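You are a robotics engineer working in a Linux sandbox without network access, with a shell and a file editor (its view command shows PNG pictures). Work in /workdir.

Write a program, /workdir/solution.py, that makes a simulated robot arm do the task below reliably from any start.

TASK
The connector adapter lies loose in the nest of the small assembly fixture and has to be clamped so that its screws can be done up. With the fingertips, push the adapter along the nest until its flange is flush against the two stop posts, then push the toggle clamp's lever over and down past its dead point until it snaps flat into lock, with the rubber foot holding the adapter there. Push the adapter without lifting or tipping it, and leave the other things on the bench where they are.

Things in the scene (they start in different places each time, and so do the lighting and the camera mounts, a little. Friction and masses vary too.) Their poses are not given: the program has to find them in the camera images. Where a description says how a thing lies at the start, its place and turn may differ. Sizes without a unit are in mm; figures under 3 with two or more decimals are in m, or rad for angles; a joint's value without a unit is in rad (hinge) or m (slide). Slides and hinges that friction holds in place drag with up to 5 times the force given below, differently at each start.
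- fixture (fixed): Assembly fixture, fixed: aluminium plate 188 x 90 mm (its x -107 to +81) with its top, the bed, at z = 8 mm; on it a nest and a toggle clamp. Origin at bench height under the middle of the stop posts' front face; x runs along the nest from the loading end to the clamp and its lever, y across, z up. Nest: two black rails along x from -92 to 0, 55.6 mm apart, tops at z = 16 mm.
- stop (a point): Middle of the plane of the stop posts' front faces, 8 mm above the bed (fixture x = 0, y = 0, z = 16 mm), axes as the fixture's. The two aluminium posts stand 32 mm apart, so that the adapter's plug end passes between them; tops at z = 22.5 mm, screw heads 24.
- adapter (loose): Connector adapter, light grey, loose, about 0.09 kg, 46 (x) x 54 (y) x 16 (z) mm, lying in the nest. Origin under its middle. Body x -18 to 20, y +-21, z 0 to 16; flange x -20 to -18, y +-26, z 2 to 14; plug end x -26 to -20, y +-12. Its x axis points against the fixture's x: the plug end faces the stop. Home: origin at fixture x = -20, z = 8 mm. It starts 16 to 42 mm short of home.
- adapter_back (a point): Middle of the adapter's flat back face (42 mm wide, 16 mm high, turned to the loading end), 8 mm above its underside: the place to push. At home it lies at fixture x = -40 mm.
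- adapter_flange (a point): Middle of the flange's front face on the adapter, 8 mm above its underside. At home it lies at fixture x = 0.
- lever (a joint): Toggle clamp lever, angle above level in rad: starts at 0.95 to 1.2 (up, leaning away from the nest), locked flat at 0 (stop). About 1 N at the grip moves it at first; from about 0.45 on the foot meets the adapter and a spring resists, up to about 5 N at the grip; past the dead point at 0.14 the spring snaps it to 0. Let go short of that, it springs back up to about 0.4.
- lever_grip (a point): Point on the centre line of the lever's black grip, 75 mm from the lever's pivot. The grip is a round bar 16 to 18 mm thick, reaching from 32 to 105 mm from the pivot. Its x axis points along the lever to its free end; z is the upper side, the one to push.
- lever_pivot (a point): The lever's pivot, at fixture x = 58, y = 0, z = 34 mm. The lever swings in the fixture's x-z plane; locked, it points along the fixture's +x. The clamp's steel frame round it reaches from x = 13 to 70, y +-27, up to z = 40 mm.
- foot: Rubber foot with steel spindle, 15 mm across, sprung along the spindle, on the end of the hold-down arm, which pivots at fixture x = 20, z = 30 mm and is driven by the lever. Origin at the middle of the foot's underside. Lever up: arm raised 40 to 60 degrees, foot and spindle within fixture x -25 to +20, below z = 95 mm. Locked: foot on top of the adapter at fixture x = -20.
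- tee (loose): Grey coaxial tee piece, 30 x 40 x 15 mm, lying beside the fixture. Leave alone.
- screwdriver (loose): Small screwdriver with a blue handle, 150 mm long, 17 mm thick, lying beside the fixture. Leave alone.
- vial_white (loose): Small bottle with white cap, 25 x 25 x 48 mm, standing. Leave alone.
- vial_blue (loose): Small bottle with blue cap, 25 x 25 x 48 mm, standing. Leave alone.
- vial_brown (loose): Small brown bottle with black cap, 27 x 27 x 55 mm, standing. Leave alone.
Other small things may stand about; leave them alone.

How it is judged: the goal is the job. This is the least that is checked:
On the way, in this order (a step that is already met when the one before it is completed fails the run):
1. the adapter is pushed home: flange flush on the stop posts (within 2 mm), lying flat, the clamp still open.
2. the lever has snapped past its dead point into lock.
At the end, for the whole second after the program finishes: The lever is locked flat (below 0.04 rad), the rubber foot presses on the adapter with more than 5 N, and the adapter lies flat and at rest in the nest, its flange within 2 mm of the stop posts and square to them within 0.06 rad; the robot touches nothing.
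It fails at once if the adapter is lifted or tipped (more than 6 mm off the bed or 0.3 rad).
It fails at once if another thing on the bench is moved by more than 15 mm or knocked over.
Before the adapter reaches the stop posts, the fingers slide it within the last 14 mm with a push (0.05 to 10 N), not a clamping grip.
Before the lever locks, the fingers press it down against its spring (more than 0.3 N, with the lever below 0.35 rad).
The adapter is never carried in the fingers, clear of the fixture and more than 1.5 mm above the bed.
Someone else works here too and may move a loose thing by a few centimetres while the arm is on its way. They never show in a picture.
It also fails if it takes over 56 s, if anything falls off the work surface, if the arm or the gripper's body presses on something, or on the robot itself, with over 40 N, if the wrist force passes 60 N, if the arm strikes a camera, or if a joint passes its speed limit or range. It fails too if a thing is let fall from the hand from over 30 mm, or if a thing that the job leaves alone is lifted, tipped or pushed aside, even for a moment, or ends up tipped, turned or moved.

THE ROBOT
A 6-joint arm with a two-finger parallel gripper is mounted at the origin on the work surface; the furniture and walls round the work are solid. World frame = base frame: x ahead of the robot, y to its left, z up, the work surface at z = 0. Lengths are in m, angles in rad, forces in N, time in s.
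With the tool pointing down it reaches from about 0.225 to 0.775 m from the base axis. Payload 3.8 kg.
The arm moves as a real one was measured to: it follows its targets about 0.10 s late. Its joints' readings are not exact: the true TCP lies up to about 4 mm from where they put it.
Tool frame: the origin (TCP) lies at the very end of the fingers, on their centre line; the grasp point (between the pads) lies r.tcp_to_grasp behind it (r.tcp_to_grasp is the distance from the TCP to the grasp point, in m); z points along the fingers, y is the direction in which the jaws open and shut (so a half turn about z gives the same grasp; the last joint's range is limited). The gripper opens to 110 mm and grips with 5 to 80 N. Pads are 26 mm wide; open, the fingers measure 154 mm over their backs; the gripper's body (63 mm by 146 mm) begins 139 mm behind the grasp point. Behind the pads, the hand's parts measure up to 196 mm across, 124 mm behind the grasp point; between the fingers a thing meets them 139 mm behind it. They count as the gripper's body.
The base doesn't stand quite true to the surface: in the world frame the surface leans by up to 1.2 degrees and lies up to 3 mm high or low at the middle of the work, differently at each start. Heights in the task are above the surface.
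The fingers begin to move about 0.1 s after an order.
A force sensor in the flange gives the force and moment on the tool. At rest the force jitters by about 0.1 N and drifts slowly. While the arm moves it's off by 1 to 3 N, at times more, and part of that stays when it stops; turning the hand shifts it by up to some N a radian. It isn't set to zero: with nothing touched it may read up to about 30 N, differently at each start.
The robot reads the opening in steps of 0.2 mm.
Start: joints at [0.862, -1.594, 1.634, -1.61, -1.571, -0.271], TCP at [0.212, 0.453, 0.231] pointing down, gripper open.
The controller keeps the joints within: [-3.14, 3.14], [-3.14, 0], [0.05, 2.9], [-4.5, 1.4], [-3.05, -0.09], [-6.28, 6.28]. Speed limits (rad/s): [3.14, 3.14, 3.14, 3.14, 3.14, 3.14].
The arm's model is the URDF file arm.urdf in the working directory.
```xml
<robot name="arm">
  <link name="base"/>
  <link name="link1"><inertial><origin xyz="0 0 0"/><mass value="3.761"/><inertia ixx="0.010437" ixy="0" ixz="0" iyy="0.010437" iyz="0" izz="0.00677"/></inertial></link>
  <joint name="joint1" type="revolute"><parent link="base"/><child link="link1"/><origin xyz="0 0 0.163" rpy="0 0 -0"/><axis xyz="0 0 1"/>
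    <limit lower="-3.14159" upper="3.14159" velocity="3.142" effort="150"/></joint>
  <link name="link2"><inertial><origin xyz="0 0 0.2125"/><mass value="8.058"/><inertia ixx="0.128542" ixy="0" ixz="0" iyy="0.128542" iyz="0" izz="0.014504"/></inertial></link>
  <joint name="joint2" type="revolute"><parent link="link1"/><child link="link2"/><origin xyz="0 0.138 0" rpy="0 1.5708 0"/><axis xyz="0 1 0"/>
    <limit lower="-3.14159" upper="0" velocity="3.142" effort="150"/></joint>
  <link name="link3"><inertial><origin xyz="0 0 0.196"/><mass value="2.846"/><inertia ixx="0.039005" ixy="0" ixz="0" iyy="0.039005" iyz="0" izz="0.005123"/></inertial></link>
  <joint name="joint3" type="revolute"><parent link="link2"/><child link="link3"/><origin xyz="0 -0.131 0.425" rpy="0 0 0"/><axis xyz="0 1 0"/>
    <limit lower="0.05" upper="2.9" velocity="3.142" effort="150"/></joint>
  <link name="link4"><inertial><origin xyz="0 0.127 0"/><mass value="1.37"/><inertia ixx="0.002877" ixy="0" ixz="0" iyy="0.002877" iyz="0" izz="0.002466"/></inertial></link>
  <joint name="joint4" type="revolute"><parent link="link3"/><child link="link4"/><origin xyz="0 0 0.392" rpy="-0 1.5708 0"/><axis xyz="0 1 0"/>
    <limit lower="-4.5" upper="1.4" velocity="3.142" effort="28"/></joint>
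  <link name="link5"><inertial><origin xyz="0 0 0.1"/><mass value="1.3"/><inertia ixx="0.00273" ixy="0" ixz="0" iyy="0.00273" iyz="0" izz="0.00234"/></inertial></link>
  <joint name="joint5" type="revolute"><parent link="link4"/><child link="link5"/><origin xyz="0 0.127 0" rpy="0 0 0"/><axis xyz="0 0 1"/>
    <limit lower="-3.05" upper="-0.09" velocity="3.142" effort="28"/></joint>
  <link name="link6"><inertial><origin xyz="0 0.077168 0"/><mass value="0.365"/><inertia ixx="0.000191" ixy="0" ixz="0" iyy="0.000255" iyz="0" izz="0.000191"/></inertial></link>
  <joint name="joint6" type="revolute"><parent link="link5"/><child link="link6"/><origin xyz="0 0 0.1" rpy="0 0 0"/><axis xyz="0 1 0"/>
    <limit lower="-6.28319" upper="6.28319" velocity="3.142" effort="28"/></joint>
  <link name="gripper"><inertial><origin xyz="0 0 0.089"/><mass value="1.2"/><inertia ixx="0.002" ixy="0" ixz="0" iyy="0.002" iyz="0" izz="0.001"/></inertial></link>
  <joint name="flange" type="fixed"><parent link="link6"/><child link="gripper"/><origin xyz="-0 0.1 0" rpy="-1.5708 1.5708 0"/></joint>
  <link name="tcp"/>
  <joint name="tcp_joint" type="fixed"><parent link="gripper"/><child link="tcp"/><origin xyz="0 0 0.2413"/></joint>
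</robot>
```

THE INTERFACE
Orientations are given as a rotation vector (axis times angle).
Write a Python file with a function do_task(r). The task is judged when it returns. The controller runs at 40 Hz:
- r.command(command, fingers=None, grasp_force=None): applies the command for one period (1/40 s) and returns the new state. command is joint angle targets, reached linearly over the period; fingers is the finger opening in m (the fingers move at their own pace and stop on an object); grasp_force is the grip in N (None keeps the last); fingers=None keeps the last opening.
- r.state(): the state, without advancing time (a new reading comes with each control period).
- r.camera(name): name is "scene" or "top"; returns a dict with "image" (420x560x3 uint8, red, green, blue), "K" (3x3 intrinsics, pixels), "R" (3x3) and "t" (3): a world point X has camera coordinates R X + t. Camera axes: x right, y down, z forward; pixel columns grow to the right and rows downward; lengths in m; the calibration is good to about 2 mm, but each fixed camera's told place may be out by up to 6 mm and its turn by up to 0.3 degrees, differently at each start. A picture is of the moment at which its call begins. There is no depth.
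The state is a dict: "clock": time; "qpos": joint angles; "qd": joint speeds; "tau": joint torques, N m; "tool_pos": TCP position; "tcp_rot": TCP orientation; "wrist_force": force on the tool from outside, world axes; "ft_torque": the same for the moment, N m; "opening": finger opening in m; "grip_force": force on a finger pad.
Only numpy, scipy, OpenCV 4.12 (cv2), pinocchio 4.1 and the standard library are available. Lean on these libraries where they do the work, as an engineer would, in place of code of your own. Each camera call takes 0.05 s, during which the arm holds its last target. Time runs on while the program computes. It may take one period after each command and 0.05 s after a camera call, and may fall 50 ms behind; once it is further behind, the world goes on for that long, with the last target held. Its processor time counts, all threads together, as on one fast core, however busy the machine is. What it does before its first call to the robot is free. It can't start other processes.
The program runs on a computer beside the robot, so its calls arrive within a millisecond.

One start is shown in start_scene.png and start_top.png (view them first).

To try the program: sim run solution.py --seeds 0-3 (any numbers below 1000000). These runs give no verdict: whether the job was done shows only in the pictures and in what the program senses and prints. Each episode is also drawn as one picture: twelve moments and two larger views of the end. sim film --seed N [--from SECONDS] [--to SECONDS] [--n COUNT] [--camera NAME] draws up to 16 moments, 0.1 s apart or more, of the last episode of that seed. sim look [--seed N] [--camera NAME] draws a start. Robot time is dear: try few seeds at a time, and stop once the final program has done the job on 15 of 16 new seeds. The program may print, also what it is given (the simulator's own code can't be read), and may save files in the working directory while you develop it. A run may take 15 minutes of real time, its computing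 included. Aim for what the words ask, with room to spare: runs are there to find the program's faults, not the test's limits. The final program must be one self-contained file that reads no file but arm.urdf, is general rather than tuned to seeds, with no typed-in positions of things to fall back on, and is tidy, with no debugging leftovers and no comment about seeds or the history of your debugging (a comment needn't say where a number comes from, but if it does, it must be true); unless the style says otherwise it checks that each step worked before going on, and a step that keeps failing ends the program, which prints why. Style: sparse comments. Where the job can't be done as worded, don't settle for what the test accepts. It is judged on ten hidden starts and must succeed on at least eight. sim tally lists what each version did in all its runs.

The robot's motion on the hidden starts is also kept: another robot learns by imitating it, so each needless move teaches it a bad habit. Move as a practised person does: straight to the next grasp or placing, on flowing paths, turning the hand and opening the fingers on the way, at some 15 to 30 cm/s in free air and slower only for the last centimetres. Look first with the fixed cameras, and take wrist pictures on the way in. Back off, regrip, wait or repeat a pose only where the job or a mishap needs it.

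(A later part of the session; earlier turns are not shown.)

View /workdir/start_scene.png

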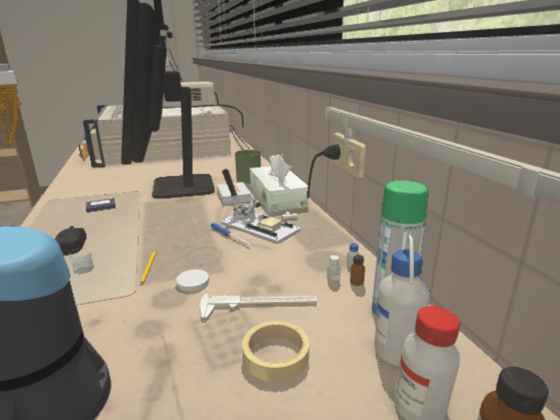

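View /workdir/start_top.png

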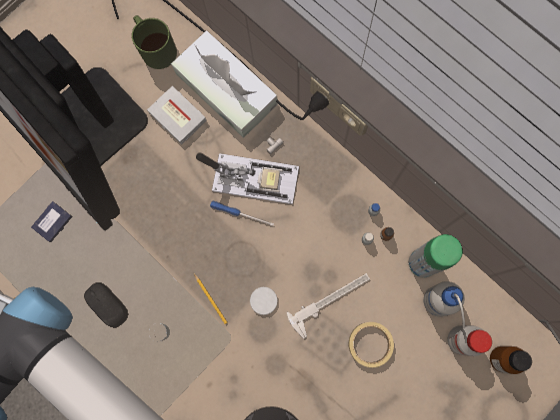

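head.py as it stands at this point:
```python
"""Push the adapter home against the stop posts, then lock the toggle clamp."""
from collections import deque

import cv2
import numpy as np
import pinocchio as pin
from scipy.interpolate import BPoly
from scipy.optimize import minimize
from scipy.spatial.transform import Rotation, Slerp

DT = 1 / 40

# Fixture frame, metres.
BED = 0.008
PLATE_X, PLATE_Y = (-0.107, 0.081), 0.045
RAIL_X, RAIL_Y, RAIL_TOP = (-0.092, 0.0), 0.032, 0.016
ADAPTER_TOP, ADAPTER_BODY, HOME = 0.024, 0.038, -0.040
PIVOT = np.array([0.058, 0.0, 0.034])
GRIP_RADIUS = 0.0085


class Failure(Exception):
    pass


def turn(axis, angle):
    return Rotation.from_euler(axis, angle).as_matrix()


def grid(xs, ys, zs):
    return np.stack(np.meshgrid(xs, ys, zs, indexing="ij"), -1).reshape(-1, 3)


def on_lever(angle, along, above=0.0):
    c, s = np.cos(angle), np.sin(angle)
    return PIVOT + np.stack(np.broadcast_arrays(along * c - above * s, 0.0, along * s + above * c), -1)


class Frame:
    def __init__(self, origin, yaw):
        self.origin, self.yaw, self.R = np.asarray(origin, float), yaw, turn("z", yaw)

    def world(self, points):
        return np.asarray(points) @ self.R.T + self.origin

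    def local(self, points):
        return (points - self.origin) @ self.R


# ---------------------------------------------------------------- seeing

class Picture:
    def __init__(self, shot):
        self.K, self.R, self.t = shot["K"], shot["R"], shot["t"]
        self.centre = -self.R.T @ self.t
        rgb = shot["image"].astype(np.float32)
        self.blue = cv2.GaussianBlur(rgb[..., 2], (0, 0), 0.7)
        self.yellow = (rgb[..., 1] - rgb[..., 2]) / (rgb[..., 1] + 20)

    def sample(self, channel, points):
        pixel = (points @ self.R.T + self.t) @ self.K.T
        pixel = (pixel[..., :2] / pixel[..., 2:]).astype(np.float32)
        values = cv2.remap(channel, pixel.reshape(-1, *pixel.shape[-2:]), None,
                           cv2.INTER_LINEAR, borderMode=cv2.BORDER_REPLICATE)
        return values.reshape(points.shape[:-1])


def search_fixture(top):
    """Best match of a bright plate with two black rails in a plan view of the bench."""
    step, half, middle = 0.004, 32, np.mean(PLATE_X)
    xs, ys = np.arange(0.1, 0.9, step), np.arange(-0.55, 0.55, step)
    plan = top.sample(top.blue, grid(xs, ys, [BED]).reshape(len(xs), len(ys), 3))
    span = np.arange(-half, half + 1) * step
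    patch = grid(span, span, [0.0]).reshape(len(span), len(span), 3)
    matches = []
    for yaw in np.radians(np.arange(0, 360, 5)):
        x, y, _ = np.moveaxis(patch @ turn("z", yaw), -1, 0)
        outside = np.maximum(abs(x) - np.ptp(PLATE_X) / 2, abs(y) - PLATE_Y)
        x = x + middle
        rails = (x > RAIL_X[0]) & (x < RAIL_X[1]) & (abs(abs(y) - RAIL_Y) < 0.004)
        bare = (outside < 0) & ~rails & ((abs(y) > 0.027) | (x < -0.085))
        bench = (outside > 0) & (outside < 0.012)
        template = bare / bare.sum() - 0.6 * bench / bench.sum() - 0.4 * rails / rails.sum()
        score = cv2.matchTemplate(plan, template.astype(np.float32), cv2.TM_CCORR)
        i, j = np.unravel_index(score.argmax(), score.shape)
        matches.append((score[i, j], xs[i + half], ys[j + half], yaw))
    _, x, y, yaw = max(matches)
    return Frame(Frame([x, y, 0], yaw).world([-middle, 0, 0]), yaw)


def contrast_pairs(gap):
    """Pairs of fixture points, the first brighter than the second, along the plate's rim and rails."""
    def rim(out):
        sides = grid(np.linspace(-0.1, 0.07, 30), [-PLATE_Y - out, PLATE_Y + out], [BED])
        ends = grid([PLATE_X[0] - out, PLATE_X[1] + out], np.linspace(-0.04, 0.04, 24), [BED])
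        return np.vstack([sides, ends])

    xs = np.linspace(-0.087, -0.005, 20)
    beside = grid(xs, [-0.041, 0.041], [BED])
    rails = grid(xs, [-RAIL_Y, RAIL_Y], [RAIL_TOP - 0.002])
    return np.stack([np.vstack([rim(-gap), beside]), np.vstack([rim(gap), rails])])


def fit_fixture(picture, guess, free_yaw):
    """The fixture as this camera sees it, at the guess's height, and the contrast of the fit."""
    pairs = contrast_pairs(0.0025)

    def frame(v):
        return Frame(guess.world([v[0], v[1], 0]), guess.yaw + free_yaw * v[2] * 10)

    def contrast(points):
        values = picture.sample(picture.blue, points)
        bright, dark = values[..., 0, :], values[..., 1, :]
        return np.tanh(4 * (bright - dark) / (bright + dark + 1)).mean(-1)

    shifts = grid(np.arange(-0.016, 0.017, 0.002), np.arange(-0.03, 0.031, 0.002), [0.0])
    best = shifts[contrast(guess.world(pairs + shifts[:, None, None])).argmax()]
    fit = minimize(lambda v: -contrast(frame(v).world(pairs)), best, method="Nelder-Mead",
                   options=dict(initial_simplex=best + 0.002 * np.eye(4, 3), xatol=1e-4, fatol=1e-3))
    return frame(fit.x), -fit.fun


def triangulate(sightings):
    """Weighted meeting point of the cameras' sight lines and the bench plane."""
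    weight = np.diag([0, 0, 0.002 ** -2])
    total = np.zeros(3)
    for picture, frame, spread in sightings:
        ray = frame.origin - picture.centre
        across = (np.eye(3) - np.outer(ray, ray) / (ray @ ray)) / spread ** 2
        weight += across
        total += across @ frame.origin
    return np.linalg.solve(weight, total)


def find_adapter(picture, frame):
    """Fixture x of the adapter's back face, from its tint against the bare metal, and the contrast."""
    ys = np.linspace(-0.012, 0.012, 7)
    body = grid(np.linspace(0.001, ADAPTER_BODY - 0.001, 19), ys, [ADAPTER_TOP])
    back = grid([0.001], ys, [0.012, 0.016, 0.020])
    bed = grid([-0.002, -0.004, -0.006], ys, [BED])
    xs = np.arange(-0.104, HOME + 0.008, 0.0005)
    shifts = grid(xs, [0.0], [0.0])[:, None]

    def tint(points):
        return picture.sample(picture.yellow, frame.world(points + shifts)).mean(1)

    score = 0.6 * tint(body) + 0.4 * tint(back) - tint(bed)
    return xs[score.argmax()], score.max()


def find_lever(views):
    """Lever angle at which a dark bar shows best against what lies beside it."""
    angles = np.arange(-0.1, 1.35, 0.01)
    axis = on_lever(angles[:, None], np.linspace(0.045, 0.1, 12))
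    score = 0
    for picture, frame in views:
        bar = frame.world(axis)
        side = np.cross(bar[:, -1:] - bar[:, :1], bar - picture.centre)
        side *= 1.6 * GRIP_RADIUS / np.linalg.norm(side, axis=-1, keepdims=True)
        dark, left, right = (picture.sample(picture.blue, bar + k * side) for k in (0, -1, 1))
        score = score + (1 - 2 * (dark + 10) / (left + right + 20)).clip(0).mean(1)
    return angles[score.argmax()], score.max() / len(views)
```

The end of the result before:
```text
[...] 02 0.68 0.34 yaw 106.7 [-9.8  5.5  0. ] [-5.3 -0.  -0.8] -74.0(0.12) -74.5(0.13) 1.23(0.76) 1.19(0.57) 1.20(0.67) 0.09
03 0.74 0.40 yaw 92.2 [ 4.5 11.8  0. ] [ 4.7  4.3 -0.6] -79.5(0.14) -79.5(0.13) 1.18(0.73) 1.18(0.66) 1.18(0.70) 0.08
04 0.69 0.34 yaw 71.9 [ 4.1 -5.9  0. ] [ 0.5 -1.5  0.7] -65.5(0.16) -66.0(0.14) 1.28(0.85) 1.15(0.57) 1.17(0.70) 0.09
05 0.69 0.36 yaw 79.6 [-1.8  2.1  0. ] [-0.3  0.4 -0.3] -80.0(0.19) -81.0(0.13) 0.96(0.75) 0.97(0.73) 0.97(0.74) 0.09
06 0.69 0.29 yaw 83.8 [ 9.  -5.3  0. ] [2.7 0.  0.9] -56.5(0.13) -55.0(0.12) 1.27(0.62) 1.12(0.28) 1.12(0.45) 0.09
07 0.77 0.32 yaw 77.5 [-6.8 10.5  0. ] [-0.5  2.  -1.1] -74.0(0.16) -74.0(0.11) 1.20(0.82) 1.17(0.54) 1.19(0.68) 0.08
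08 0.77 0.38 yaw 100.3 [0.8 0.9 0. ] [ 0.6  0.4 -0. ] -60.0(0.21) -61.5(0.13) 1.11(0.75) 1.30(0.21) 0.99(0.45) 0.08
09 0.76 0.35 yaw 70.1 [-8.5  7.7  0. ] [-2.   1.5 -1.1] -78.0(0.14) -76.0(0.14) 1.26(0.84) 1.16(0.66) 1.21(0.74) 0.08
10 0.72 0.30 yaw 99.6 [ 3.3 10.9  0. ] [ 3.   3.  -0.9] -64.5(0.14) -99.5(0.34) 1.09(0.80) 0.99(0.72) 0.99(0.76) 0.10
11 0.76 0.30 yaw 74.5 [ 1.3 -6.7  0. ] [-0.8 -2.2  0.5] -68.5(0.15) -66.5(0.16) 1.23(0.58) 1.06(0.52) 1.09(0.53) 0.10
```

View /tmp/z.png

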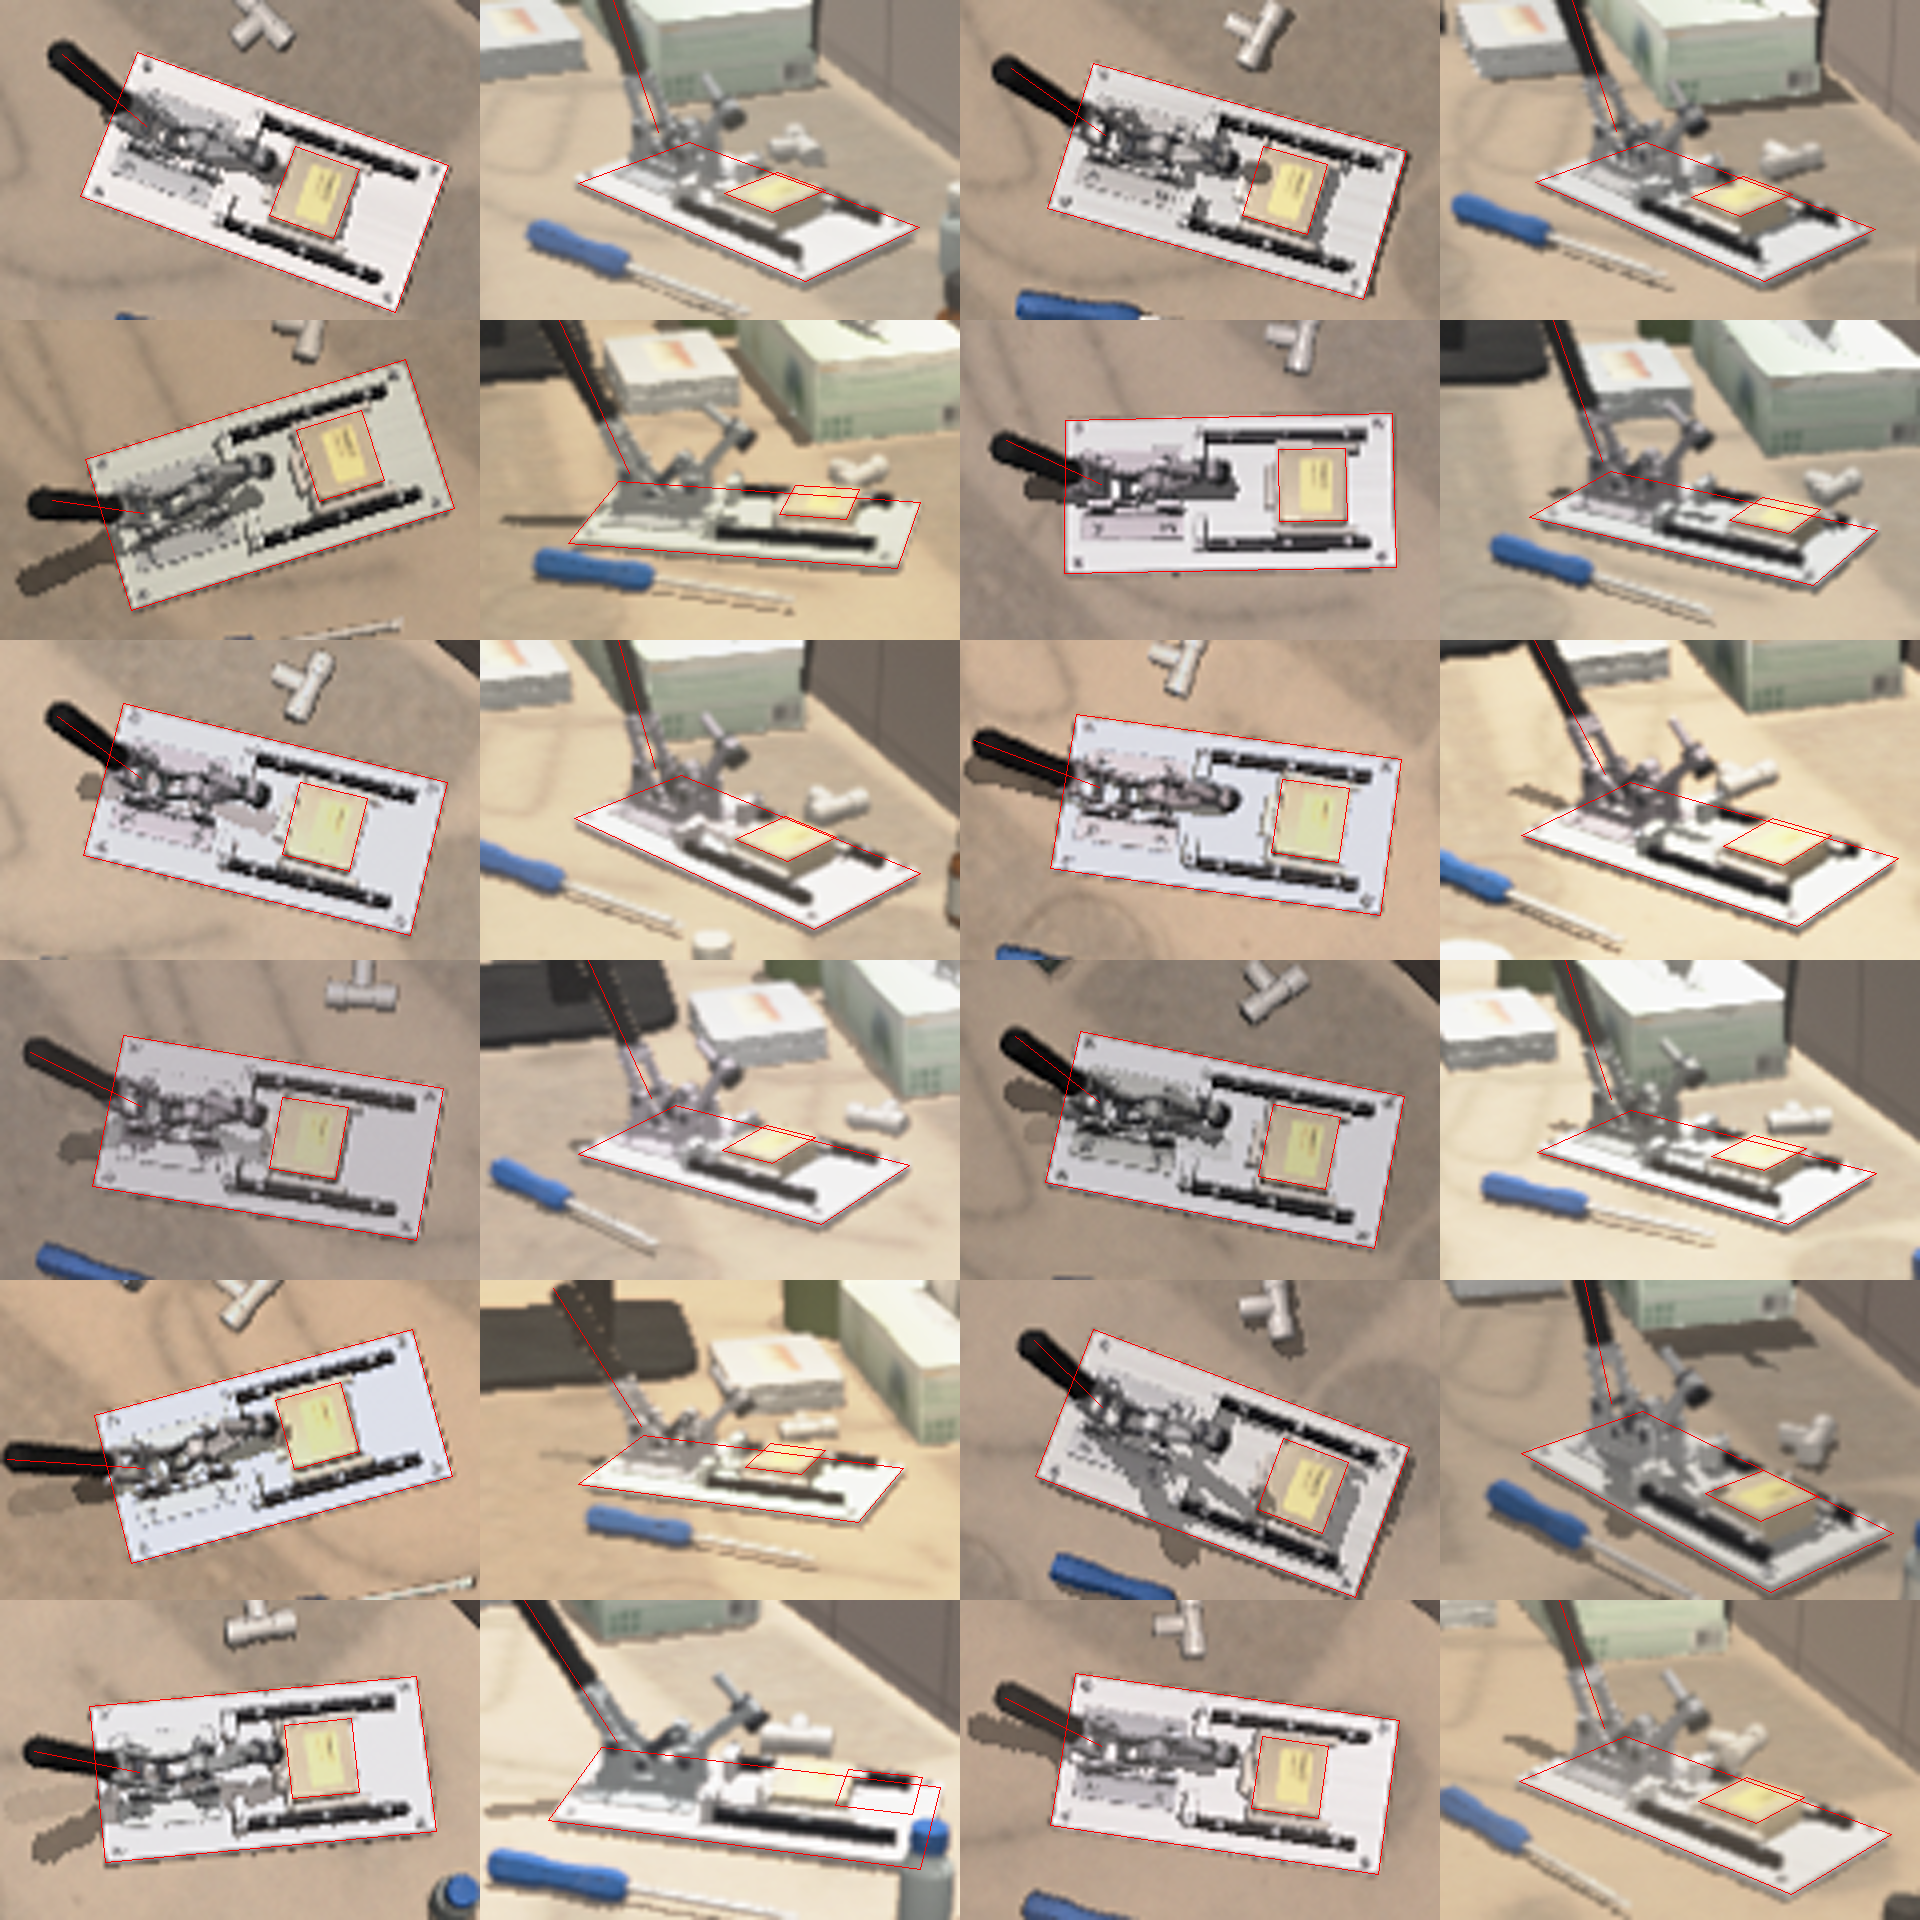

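```bash
cd /workdir; cat > clear.py <<'E'
from head import *
m=pin.buildModelFromUrdf('arm.urdf');dt=m.createData();F=m.getFrameId('tcp')
Q0=np.array([0.862,-1.594,1.634,-1.61,-1.571,-0.271])
def ik(p,R,q):
    for _ in range(60):
        pin.framesForwardKinematics(m,dt,q);T=dt.oMf[F]
        e=np.r_[p-T.translation,pin.log3(R@T.rotation.T)]
        if abs(e).max()<1e-6:break
        s=np.linalg.solve(pin.computeFrameJacobian(m,dt,q,F,pin.LOCAL_WORLD_ALIGNED),e);q=q+s*min(1,.3/abs(s).max())
    return q
L=np.linspace
HAND=np.vstack([grid(L(-.032,.032,3),L(-.073,.073,7),L(-.235,-.158,4)),grid([-.013,.013],[-.043,.043],L(-.158,-.08,4)),grid([-.013,.013],[-.022,.022],[-.04]),grid([-.013,.013],[0],[0])])
def spheres(q):
    pin.framesForwardKinematics(m,dt,q);o=dt.oMi;T=dt.oMf[F];P=[];
    def seg(j,a,b,r):
        for u in L(0,1,7):P.append([*o[j].act(np.array(a)*(1-u)+np.array(b)*u),r])
    seg(2,[0,0,0],[0,0,.425],.06);seg(2,[0,-.14,.425],[0,.02,.425],.065);seg(3,[0,0,0],[0,0,.392],.045);seg(4,[0,-.02,0],[0,.1,0],.045)
    seg(5,[0,0,-.03],[0,0,.08],.045);seg(6,[0,-.03,0],[0,.085,0],.045)
    return np.vstack([P,np.c_[HAND@T.rotation.T+T.translation,np.zeros(len(HAND))]])
def box(X,lo,hi):
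    d=np.maximum(np.array(lo)-X,X-np.array(hi));return np.linalg.norm(d.clip(0),axis=1)+d.max(1).clip(None,0)
def clearance(q):
    S=spheres(q);x,y,z,r=S.T;k=2**-.5;B=np.c_[(x-y)*k,(x+y)*k,z]
    D=dict(wall=.82*k-B[:,0],sill=box(B,[.765*k,-2,.33],[2,2,.38]),trunk=box(B,[.79*k,-2,.24],[2,.47,.29]),sock=box(B,[.8*k,.29,.15],[2,.44,.24]),plug=box(B,[.75*k,.38,.05],[2,.43,.2]),
      can=box(S[:,:3],[.34,-.38,0],[.41,-.31,.23]),tissue=box(B,[.625*k,.505,0],[2,.75,.07]))
    M=B.copy();M[:,0]-=(z-.163)*.16
    D['mon']=box(M,[.085,.53,.16],[.14,1.1,.515]);D['mon2']=box(M,[.085,.62,.21],[.175,1.1,.5])
    D={n:(v-r).min() for n,v in D.items()};n=min(D,key=D.get);return D[n],n
DOWN=np.diag([-1.,1,-1])
def fixtures():
    for a in(.42,.52,.62):
        for b in(.36,.53,.71):
            for yaw in(68,88,108): yield Frame([(a+b)/2,(b-a)/2,0],np.radians(yaw))
def worst(poses):
    W={}
    for f in fixtures():
        for p,R in poses:
            c,n=clearance(ik(f.world(p),f.R@R,np.array([-.3,-1.4,1.6,-1.7,-1.57,-1.5])));W[n]=min(W.get(n,9),round(c*1e3))
    return {k:v for k,v in W.items() if v<50}
if __name__=='__main__':
    r=np.radians
    for f in(0,10,15):
        for s in(0,10,15,20,25):
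            R=turn('y',r(f))@turn('x',-r(s))@DOWN
            print('push',f,s,worst([([x,0,z],R) for x,z in((-.107,.015),(-.107,.07),(-.053,.015),(-.06,.12))]))
    for a,bs in((1.35,(10,15,20,25)),(0,(15,20,25,30,35))):
      for b in bs:
        for s in(0,10,20):
            R=turn('y',-r(b))@turn('x',-r(s))@turn('z',np.pi/2)@DOWN
            print('lever',a,b,s,worst([(on_lever(a,.078,.009),R)]))
E
python3 clear.py
```

```text
push 0 0 {'can': 9, 'trunk': -1, 'sill': -38, 'plug': -23, 'tissue': 2, 'mon': 9, 'sock': -21}
push 0 10 {'can': 9, 'sill': -17, 'trunk': -22, 'plug': -16, 'tissue': 8, 'mon': 9, 'sock': 0}
push 0 15 {'can': 9, 'sill': 9, 'plug': -13, 'tissue': 9, 'mon': 9, 'trunk': -14, 'sock': -10}
push 0 20 {'can': 9, 'sill': 9, 'trunk': -6, 'plug': -18, 'tissue': 9, 'mon': 9, 'sock': -3}
push 0 25 {'can': -3, 'sill': 9, 'plug': -12, 'trunk': -3, 'tissue': 9, 'mon': 9, 'sock': 4}
push 10 0 {'can': 9, 'sill': 9, 'trunk': -8, 'plug': -12, 'mon': 9, 'tissue': -2, 'sock': -2}
push 10 10 {'can': 9, 'trunk': 3, 'sill': 9, 'plug': 3, 'mon': 9, 'tissue': 5, 'sock': 9}
push 10 15 {'can': 9, 'sill': 9, 'trunk': 9, 'plug': 5, 'mon': 9, 'tissue': 8, 'sock': 9}
push 10 20 {'can': 9, 'sill': 9, 'plug': 5, 'mon': 9, 'tissue': 9, 'trunk': 9, 'sock': 9}
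push 10 25 {'can': 9, 'sill': 9, 'plug': 5, 'mon': 9, 'tissue': 9, 'trunk': 9, 'wall': 9, 'sock': 9}
push 15 0 {'trunk': 5, 'sill': 9, 'plug': -16, 'sock': 9, 'mon': 9, 'tissue': -3}
push 15 10 {'can': 9, 'trunk': 9, 'sill': 9, 'plug': 7, 'mon': -5, 'tissue': 3, 'sock': 9}
push 15 15 {'can': 9, 'sill': 9, 'mon': -9, 'plug': 7, 'tissue': 6, 'trunk': 9, 'wall': 9}
push 15 20 {'can': 9, 'sill': 9, 'mon': -2, 'plug': 8, 'tissue': 9, 'trunk': 9, 'wall': 9, 'sock': 9}
push 15 25 {'can': 9, 'mon': 9, 'plug': 8, 'tissue': 9, 'sill': 9, 'wall': 9, 'trunk': 9}
lever 1.35 10 0 {'sill': 9, 'mon': 9, 'mon2': 9, 'tissue': 9}
lever 1.35 10 10 {'mon': 9, 'sill': 9, 'tissue': 9}
lever 1.35 10 20 {'mon': -11, 'can': 9, 'plug': 9, 'sill': 9, 'tissue': 9}
lever 1.35 15 0 {'sill': 9, 'mon': 9, 'mon2': 9, 'tissue': 9}
lever 1.35 15 10 {'mon': 9, 'sill': 9, 'tissue': 9, 'mon2': 9}
lever 1.35 15 20 {'mon': -4, 'can': 9, 'plug': 9, 'sill': 9, 'tissue': 9}
lever 1.35 20 0 {'sill': 9, 'mon': 9, 'mon2': 9, 'tissue': 9}
lever 1.35 20 10 {'can': 9, 'sill': 9, 'mon': 9, 'tissue': 9}
lever 1.35 20 20 {'mon': 9, 'can': 9, 'sill': 9, 'tissue': 9}
lever 1.35 25 0 {'sill': 1, 'mon': 9, 'tissue': 9}
lever 1.35 25 10 {'can': 9, 'sill': 9, 'mon': 9, 'tissue': 9}
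lever 1.35 25 20 {'can': 9, 'mon': 9, 'sill': 9, 'tissue': 9, 'trunk': 9}
lever 0 15 0 {'mon': -13, 'mon2': 1, 'sill': 9, 'tissue': 9, 'plug': 9}
lever 0 15 10 {'mon': -16, 'mon2': -6, 'tissue': 9, 'sill': 9, 'trunk': 9, 'plug': 9}
lever 0 15 20 {'mon': -28, 'tissue': 9, 'can': 9, 'trunk': 9, 'plug': 9}
lever 0 20 0 {'mon': 0, 'mon2': 9, 'sill': 9, 'tissue': 9}
lever 0 20 10 {'mon': -2, 'mon2': 1, 'tissue': 9, 'sill': 9, 'plug': 9}
lever 0 20 20 {'mon': -18, 'tissue': 9, 'can': 9, 'mon2': 9, 'trunk': 9, 'sill': 9, 'plug': 9}
lever 0 25 0 {'mon': 9, 'sill': 9, 'mon2': 9, 'tissue': 9}
lever 0 25 10 {'mon': 9, 'sill': 9, 'mon2': 9, 'tissue': 9, 'plug': 9}
lever 0 25 20 {'mon': -8, 'can': 9, 'tissue': 9, 'mon2': 9, 'trunk': 9, 'sill': 9}
lever 0 30 0 {'sill': 9, 'mon': 9, 'mon2': 9, 'tissue': 9}
lever 0 30 10 {'mon': 9, 'sill': 9, 'mon2': 9, 'tissue': 9}
lever 0 30 20 {'mon': 1, 'can': 9, 'tissue': 9, 'sill': 9, 'mon2': 9}
lever 0 35 0 {'sill': -11, 'mon': 9, 'mon2': 9, 'tissue': 9}
lever 0 35 10 {'mon': 9, 'can': 9, 'sill': 9, 'mon2': 9, 'tissue': 9}
lever 0 35 20 {'mon': 9, 'can': 9, 'tissue': 9, 'sill': 9, 'mon2': 9}
```

```bash
cd /workdir; sed -i 's/W.get(n,9)/W.get(n,999)/; s/if v<50/if v<35/' clear.py; python3 clear.py | grep -v "^push 0"
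```

```text
push 10 0 {'sill': 12, 'trunk': -8, 'plug': -12, 'tissue': -2, 'sock': -2}
push 10 10 {'trunk': 3, 'plug': 3, 'mon': 23, 'tissue': 5, 'sock': 20}
push 10 15 {'trunk': 10, 'plug': 5, 'mon': 20, 'tissue': 8, 'sock': 31}
push 10 20 {'can': 31, 'plug': 5, 'mon': 26, 'tissue': 11, 'trunk': 17, 'sock': 24}
push 10 25 {'can': 26, 'plug': 5, 'tissue': 15, 'trunk': 24, 'sock': 31}
push 15 0 {'trunk': 5, 'sill': 21, 'plug': -16, 'sock': 16, 'mon': 29, 'tissue': -3}
push 15 10 {'trunk': 16, 'plug': 7, 'mon': -5, 'tissue': 3}
push 15 15 {'mon': -9, 'plug': 7, 'tissue': 6, 'trunk': 23}
push 15 20 {'mon': -2, 'plug': 8, 'tissue': 10, 'trunk': 31}
push 15 25 {'mon': 13, 'plug': 8, 'tissue': 13}
lever 1.35 10 0 {'mon': 26}
lever 1.35 10 10 {'mon': 9}
lever 1.35 10 20 {'mon': -11}
lever 1.35 15 0 {'sill': 32}
lever 1.35 15 10 {'mon': 27}
lever 1.35 15 20 {'mon': -4}
lever 1.35 20 0 {'sill': 26}
lever 1.35 20 10 {}
lever 1.35 20 20 {'mon': 12}
lever 1.35 25 0 {'sill': 1}
lever 1.35 25 10 {'sill': 26}
lever 1.35 25 20 {'mon': 26}
lever 0 15 0 {'mon': -13, 'mon2': 1, 'tissue': 33}
lever 0 15 10 {'mon': -16, 'mon2': -6}
lever 0 15 20 {'mon': -28}
lever 0 20 0 {'mon': 0, 'mon2': 13, 'tissue': 31}
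lever 0 20 10 {'mon': -2, 'mon2': 1}
lever 0 20 20 {'mon': -18}
lever 0 25 0 {'mon': 13, 'mon2': 28, 'tissue': 30}
lever 0 25 10 {'mon': 12, 'mon2': 15}
lever 0 25 20 {'mon': -8}
lever 0 30 0 {'sill': 13, 'mon': 27, 'tissue': 25}
lever 0 30 10 {'mon': 22, 'mon2': 29}
lever 0 30 20 {'mon': 1}
lever 0 35 0 {'sill': -11, 'tissue': 19}
lever 0 35 10 {'mon': 32, 'sill': 21, 'tissue': 30}
lever 0 35 20 {'mon': 10}
```

```bash
cd /workdir; sed -i 's|self.yellow = (rgb\[..., 1\] - rgb\[..., 2\]) / (rgb\[..., 1\] + 20)|self.yellow = ((rgb[..., 1] - rgb[..., 2]) / (rgb[..., 1] + 20)).clip(-0.05, 0.3)|' head.py
cat > tail.py <<'E'


class Eyes:
    """Keeps the fixture's pose as each camera sees it, so that a camera's own error cancels."""

    def __init__(self, r):
        self.r = r
        top, scene = Picture(r.camera("top")), Picture(r.camera("scene"))
        in_top, contrast = fit_fixture(top, search_fixture(top), free_yaw=True)
        if contrast < 0.4:
            raise Failure("the fixture is not to be seen")
        self.in_scene, _ = fit_fixture(scene, in_top, free_yaw=False)
        origin = triangulate([(top, in_top, 0.004), (scene, self.in_scene, 0.003)])
        self.fixture = Frame(origin, in_top.yaw)
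        self.first_back, contrast = find_adapter(top, in_top)
        if contrast < 0.05:
            raise Failure("the adapter is not to be seen in the nest")

    def adapter_back(self):
        back, contrast = find_adapter(Picture(self.r.camera("scene")), self.in_scene)
        return back if contrast > 0.06 else None

    def lever_angle(self):
        angle, contrast = find_lever([(Picture(self.r.camera("scene")), self.in_scene)])
        return angle if contrast > 0.2 else None


# ---------------------------------------------------------------- moving

def bezier(*controls):
    return BPoly(np.array(controls, float)[:, None], [0, 1])(np.linspace(0, 1, 200))


def swing(start, end, first=0.0, last=1.0):
    """Orientations along a curve, turning smoothly between two fractions of it."""
    u = ((np.linspace(0, 1, 200) - first) / (last - first)).clip(0, 1)
    return Slerp([0, 1], Rotation.from_matrix([start, end]))(u * u * (3 - 2 * u))


class Arm:
    """Moves the TCP along paths given in the fixture's frame."""
    ACCELERATION, TURN_RATE = 0.6, 1.8

    def __init__(self, r, model, frame):
        self.r, self.model, self.data, self.frame = r, model, model.createData(), frame
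        self.tcp = model.getFrameId("tcp")
        self.state = r.state()
        self.q = self.state["qpos"]
        self.target = self.position
        self.rotation = frame.R.T @ Rotation.from_rotvec(self.state["tcp_rot"]).as_matrix()
        self.speed = 0.0
        self.forces = deque(maxlen=16)

    @property
    def position(self):
        return self.frame.local(self.state["tool_pos"])

    @property
    def jolt(self):
        """Recent rise in force; the sensor's zero wanders too much for absolute readings."""
        forces = np.array(self.forces)
        return forces[-1] - np.median(forces, axis=0)

    def step(self, target, rotation):
        p, R = self.frame.world(target), self.frame.R @ rotation
        for _ in range(3):
            J = pin.computeFrameJacobian(self.model, self.data, self.q, self.tcp, pin.LOCAL_WORLD_ALIGNED)
            pose = pin.updateFramePlacement(self.model, self.data, self.tcp)
            error = np.r_[p - pose.translation, pin.log3(R @ pose.rotation.T)]
            self.q = self.q + np.linalg.solve(J, error)
        self.target, self.rotation = target, rotation
        self.state = self.r.command(self.q, fingers=0.0, grasp_force=40)
        self.forces.append(self.state["wrist_force"] @ self.frame.R)

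    def follow(self, points, rotations=None, limit=0.28, end_speed=0.0, until=None):
        """Runs along the path within a speed limit (one, or one per point); True if `until` stopped it."""
        if rotations is None:
            rotations = swing(self.rotation, self.rotation)
        ds = np.linalg.norm(np.diff(points, axis=0), axis=1) + 1e-9
        turned = (rotations[1:] * rotations[:-1].inv()).magnitude() + 1e-12
        v = np.minimum(limit, np.r_[np.inf, self.TURN_RATE * ds / turned])
        v[0], v[-1] = self.speed, end_speed
        for i in range(len(ds)):
            v[i + 1] = min(v[i + 1], np.sqrt(v[i] ** 2 + 2 * self.ACCELERATION * ds[i]))
        for i in reversed(range(len(ds))):
            v[i] = min(v[i], np.sqrt(v[i + 1] ** 2 + 2 * self.ACCELERATION * ds[i]))
        times = np.r_[0, np.cumsum(2 * ds / (v[1:] + v[:-1]))]
        ticks = np.linspace(0, times[-1], max(round(times[-1] / DT), 1) + 1)[1:]
        targets = np.column_stack([np.interp(ticks, times, column) for column in points.T])
        for target, rotation in zip(targets, Slerp(times, rotations)(ticks).as_matrix()):
            self.step(target, rotation)
            if until and until():
                self.speed = 0.0
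                self.step(self.position, rotation)
                return True
        self.speed = end_speed
        return False


# ---------------------------------------------------------------- the job

def lean(forward, left, yaw=0):
    """Hand pointing down, its wrist leant (in degrees) towards the fixture's +x and +y."""
    angles = np.radians([yaw, -left, forward])
    return turn("zxy", angles) @ np.diag([-1.0, 1.0, -1.0])


# The shut fingers form a wedge: its flat side pushes the adapter, its 26 mm edge lies across the
# lever. The leans keep the wrist over the middle of the fixture or on the robot's side of it.
PUSH_HAND = lean(11, 20)
LEVER_HAND_UP, LEVER_HAND_DOWN = lean(-20, 8, 90), lean(-30, 8, 90)
PUSH_CORNER = PUSH_HAND @ [-0.013, 0, 0]
PUSH_Y, PUSH_Z = -0.003, 0.015
LANDING_GAP = 0.016
PRESS_RADIUS, LEVER_CLEAR = 0.078, 1.33


def behind(x, z=PUSH_Z):
    """TCP position that puts the fingertips' leading corner at fixture x, z."""
    return np.array([x, PUSH_Y, z]) - PUSH_CORNER


def approach(arm, back):
    start, gate = arm.target, behind(back - LANDING_GAP, 0.06)
    base = arm.frame.local(np.array([0, 0, start[2]]))
    # Swing round with the arm drawn in, as things stand tall further out.
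    inward = 0.55 * start + 0.15 * gate + 0.3 * base
    over = gate + [0, 0, 0.1]
    path = bezier(start, inward, over + 0.25 * (base - over), over, gate)
    arm.follow(path, swing(arm.rotation, PUSH_HAND, last=0.85), end_speed=0.08)


def push_home(arm, back):
    x = back - LANDING_GAP
    path = bezier(arm.target, behind(x, 0.04), behind(x), behind(x), behind(x + 0.006))
    limit = np.interp(path[:, 2], behind(x)[2] + np.array([0.008, 0.03]), [0.04, 0.1])
    if arm.follow(path, limit=limit, end_speed=0.04, until=lambda: arm.jolt[2] > 8):
        raise Failure("landed")
    path = bezier(arm.target, behind(HOME + 0.014))
    limit = np.where(path[:, 0] < behind(HOME - 0.011)[0], 0.05, 0.012)
    hit = arm.follow(path, limit=limit, until=lambda: arm.jolt[0] < -4)
    print("stop", hit, (arm.position - behind(HOME)) * 1e3)


def lock_lever(arm):
    start, ready = arm.target, on_lever(LEVER_CLEAR, PRESS_RADIUS, GRIP_RADIUS)
    clear = start + [-0.012, 0, 0.05]
    arm.follow(bezier(start, start + [-0.012, 0, 0], start + [-0.012, 0, 0.02], clear), end_speed=0.1)
    print("back", arm.eyes.adapter_back())
    path = bezier(clear, clear + [0, 0, 0.05], ready + [-0.07, 0, 0.017], ready)
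    arm.follow(path, swing(arm.rotation, LEVER_HAND_UP, last=0.9), end_speed=0.08)
    angles = np.linspace(LEVER_CLEAR, -0.1, 200)
    limit = np.interp(angles, [0.12, 0.25, 0.5], [0.015, 0.04, 0.08])
    hit = arm.follow(on_lever(angles, PRESS_RADIUS, GRIP_RADIUS), swing(LEVER_HAND_UP, LEVER_HAND_DOWN, last=0.75),
                     limit, until=lambda: arm.position[2] < 0.052 and arm.jolt[2] > 6)
    print("lever", hit, (arm.position - on_lever(0, PRESS_RADIUS, GRIP_RADIUS)) * 1e3)
    arm.follow(bezier(arm.target, arm.target + [-0.01, 0, 0.05]), limit=0.15)
    print("angle", arm.eyes.lever_angle(), arm.eyes.adapter_back())


def do_task(r):
    model = pin.buildModelFromUrdf("arm.urdf")
    eyes = Eyes(r)
    arm = Arm(r, model, eyes.fixture)
    arm.eyes = eyes
    approach(arm, eyes.first_back)
    back = eyes.adapter_back()
    print(eyes.first_back, back)
    push_home(arm, back)
    lock_lever(arm)
E
cat > wrap.py <<'E'

_task = do_task
def do_task(r):
    import pickle
    log=[];pics=[]
    class W:
        def state(s): return r.state()
        def camera(s,n):
            c=r.camera(n);pics.append((r.state()['clock'],n,c));return c
        def command(s,q,**k):
            st=r.command(q,**k);log.append((q.copy(),st));return st
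    try:_task(W())
    finally:
        key='%06d'%(abs(pics[0][2]['t'][0])*1e7%1e6);print('log',key)
        pics.append((99,'top',r.camera('top')))
        pickle.dump((log,pics),open(f'logs/{key}.pkl','wb'))
E
mkdir -p logs; cat head.py tail.py > solution.py; cat solution.py wrap.py > dev.py
cat > dry.py <<'E'
import solution as S, clear as C, numpy as np, pinocchio as pin, io, contextlib
from scipy.spatial.transform import Rotation
h=np.linspace(0,.15,31);w=np.minimum(np.interp(h,[0,.04,.09,.15],[.001,.021,.038,.043]),1)
FING=np.array([[x,k*b,-a] for a,b in zip(h,w) for x in(-.013,0,.013) for k in(-1,0,1)])
class R:
    def __init__(s,f): s.q=C.Q0.copy();s.f=f;s.log=[];s.fr=np.zeros(3)
    def state(s):
        pin.framesForwardKinematics(C.m,C.dt,s.q);T=C.dt.oMf[C.F]
        p=s.f.local(T.translation);F=np.zeros(3)
        if p[0]<0 and p[2]<.02:F[0]=-2e4*max(0,p[0]+.013+.04)
        if p[0]>.1:F[2]=2e4*max(0,.0425-p[2])
        return dict(clock=len(s.log)/40,qpos=s.q,tool_pos=T.translation.copy(),tcp_rot=pin.log3(T.rotation),wrist_force=s.f.R@F)
    def command(s,q,**k): s.q=q;s.log.append(q);return s.state()
W={};vm=0;T=[]
for f in C.fixtures():
    r=R(f)
    class E:
        def __init__(s,r):s.fixture=f;s.first_back=-.08;s.n=0
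        def adapter_back(s):s.n+=1;return -.08 if s.n==1 else -.04
        def lever_angle(s):return 0.
    S.Eyes=E
    with contextlib.redirect_stdout(io.StringIO()) as o:S.do_task(r)
    Q=np.array(r.log);vm=max(vm,abs(np.diff(Q,axis=0)).max()*40);T.append(len(Q)/40)
    for i in range(0,len(Q),2):
        c,n=C.clearance(Q[i]);P=C.dt.oMf[C.F];X=f.local(np.vstack([FING,C.HAND])@P.rotation.T+P.translation)
        ds={n:c,'foot':C.box(X,[-.025,-.008,0],[.02,.008,.095]).min()}
        if f.local(P.translation)[0]<.055 and i<len(Q)-40:
            ds['lever']=np.linalg.norm(X[:,None]-S.on_lever(1.2,np.linspace(.03,.105,10)),axis=-1).min()-.009
        for n,c in ds.items():
            if c*1e3<W.get(n,[999])[0]:W[n]=(round(c*1e3),i/40,f.origin.round(2),round(np.degrees(f.yaw)))
for n in W:print(n,W[n])
print(vm,min(T),max(T),Q.min(0),Q.max(0),o.getvalue())
E
python3 dry.py
```

```text
mon (19, 5.05, array([0.56, 0.14, 0.  ]), 68)
foot (0, 5.2, array([ 0.39, -0.03,  0.  ]), 68)
lever (23, 6.8, array([ 0.39, -0.03,  0.  ]), 68)
can (48, 6.65, array([ 0.49, -0.13,  0.  ]), 108)
sill (12, 7.0, array([ 0.49, -0.13,  0.  ]), 108)
plug (3, 3.3, array([0.66, 0.04, 0.  ]), 108)
tissue (8, 5.6, array([0.66, 0.04, 0.  ]), 108)
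mon2 (31, 9.05, array([0.56, 0.14, 0.  ]), 68)
trunk (17, 3.15, array([ 0.57, -0.04,  0.  ]), 108)
wall (34, 3.95, array([ 0.49, -0.13,  0.  ]), 108)
sock (24, 3.45, array([ 0.57, -0.04,  0.  ]), 108)
2.3833932163563887 9.575 10.325 [-0.3410535  -1.92205536  1.49688084 -2.70741618 -1.64734396 -3.7117379 ] [ 0.86072004 -1.13631499  2.03533308 -1.61022193 -1.05001921 -0.27229682] -0.08 -0.08
stop True [ 2.16798925e-01 -2.51534904e-14 -1.38777878e-13]
back -0.04
lever True [ 5.83355208e-02 -1.84862624e-13 -5.54900763e-01]
angle 0.0 -0.04
```

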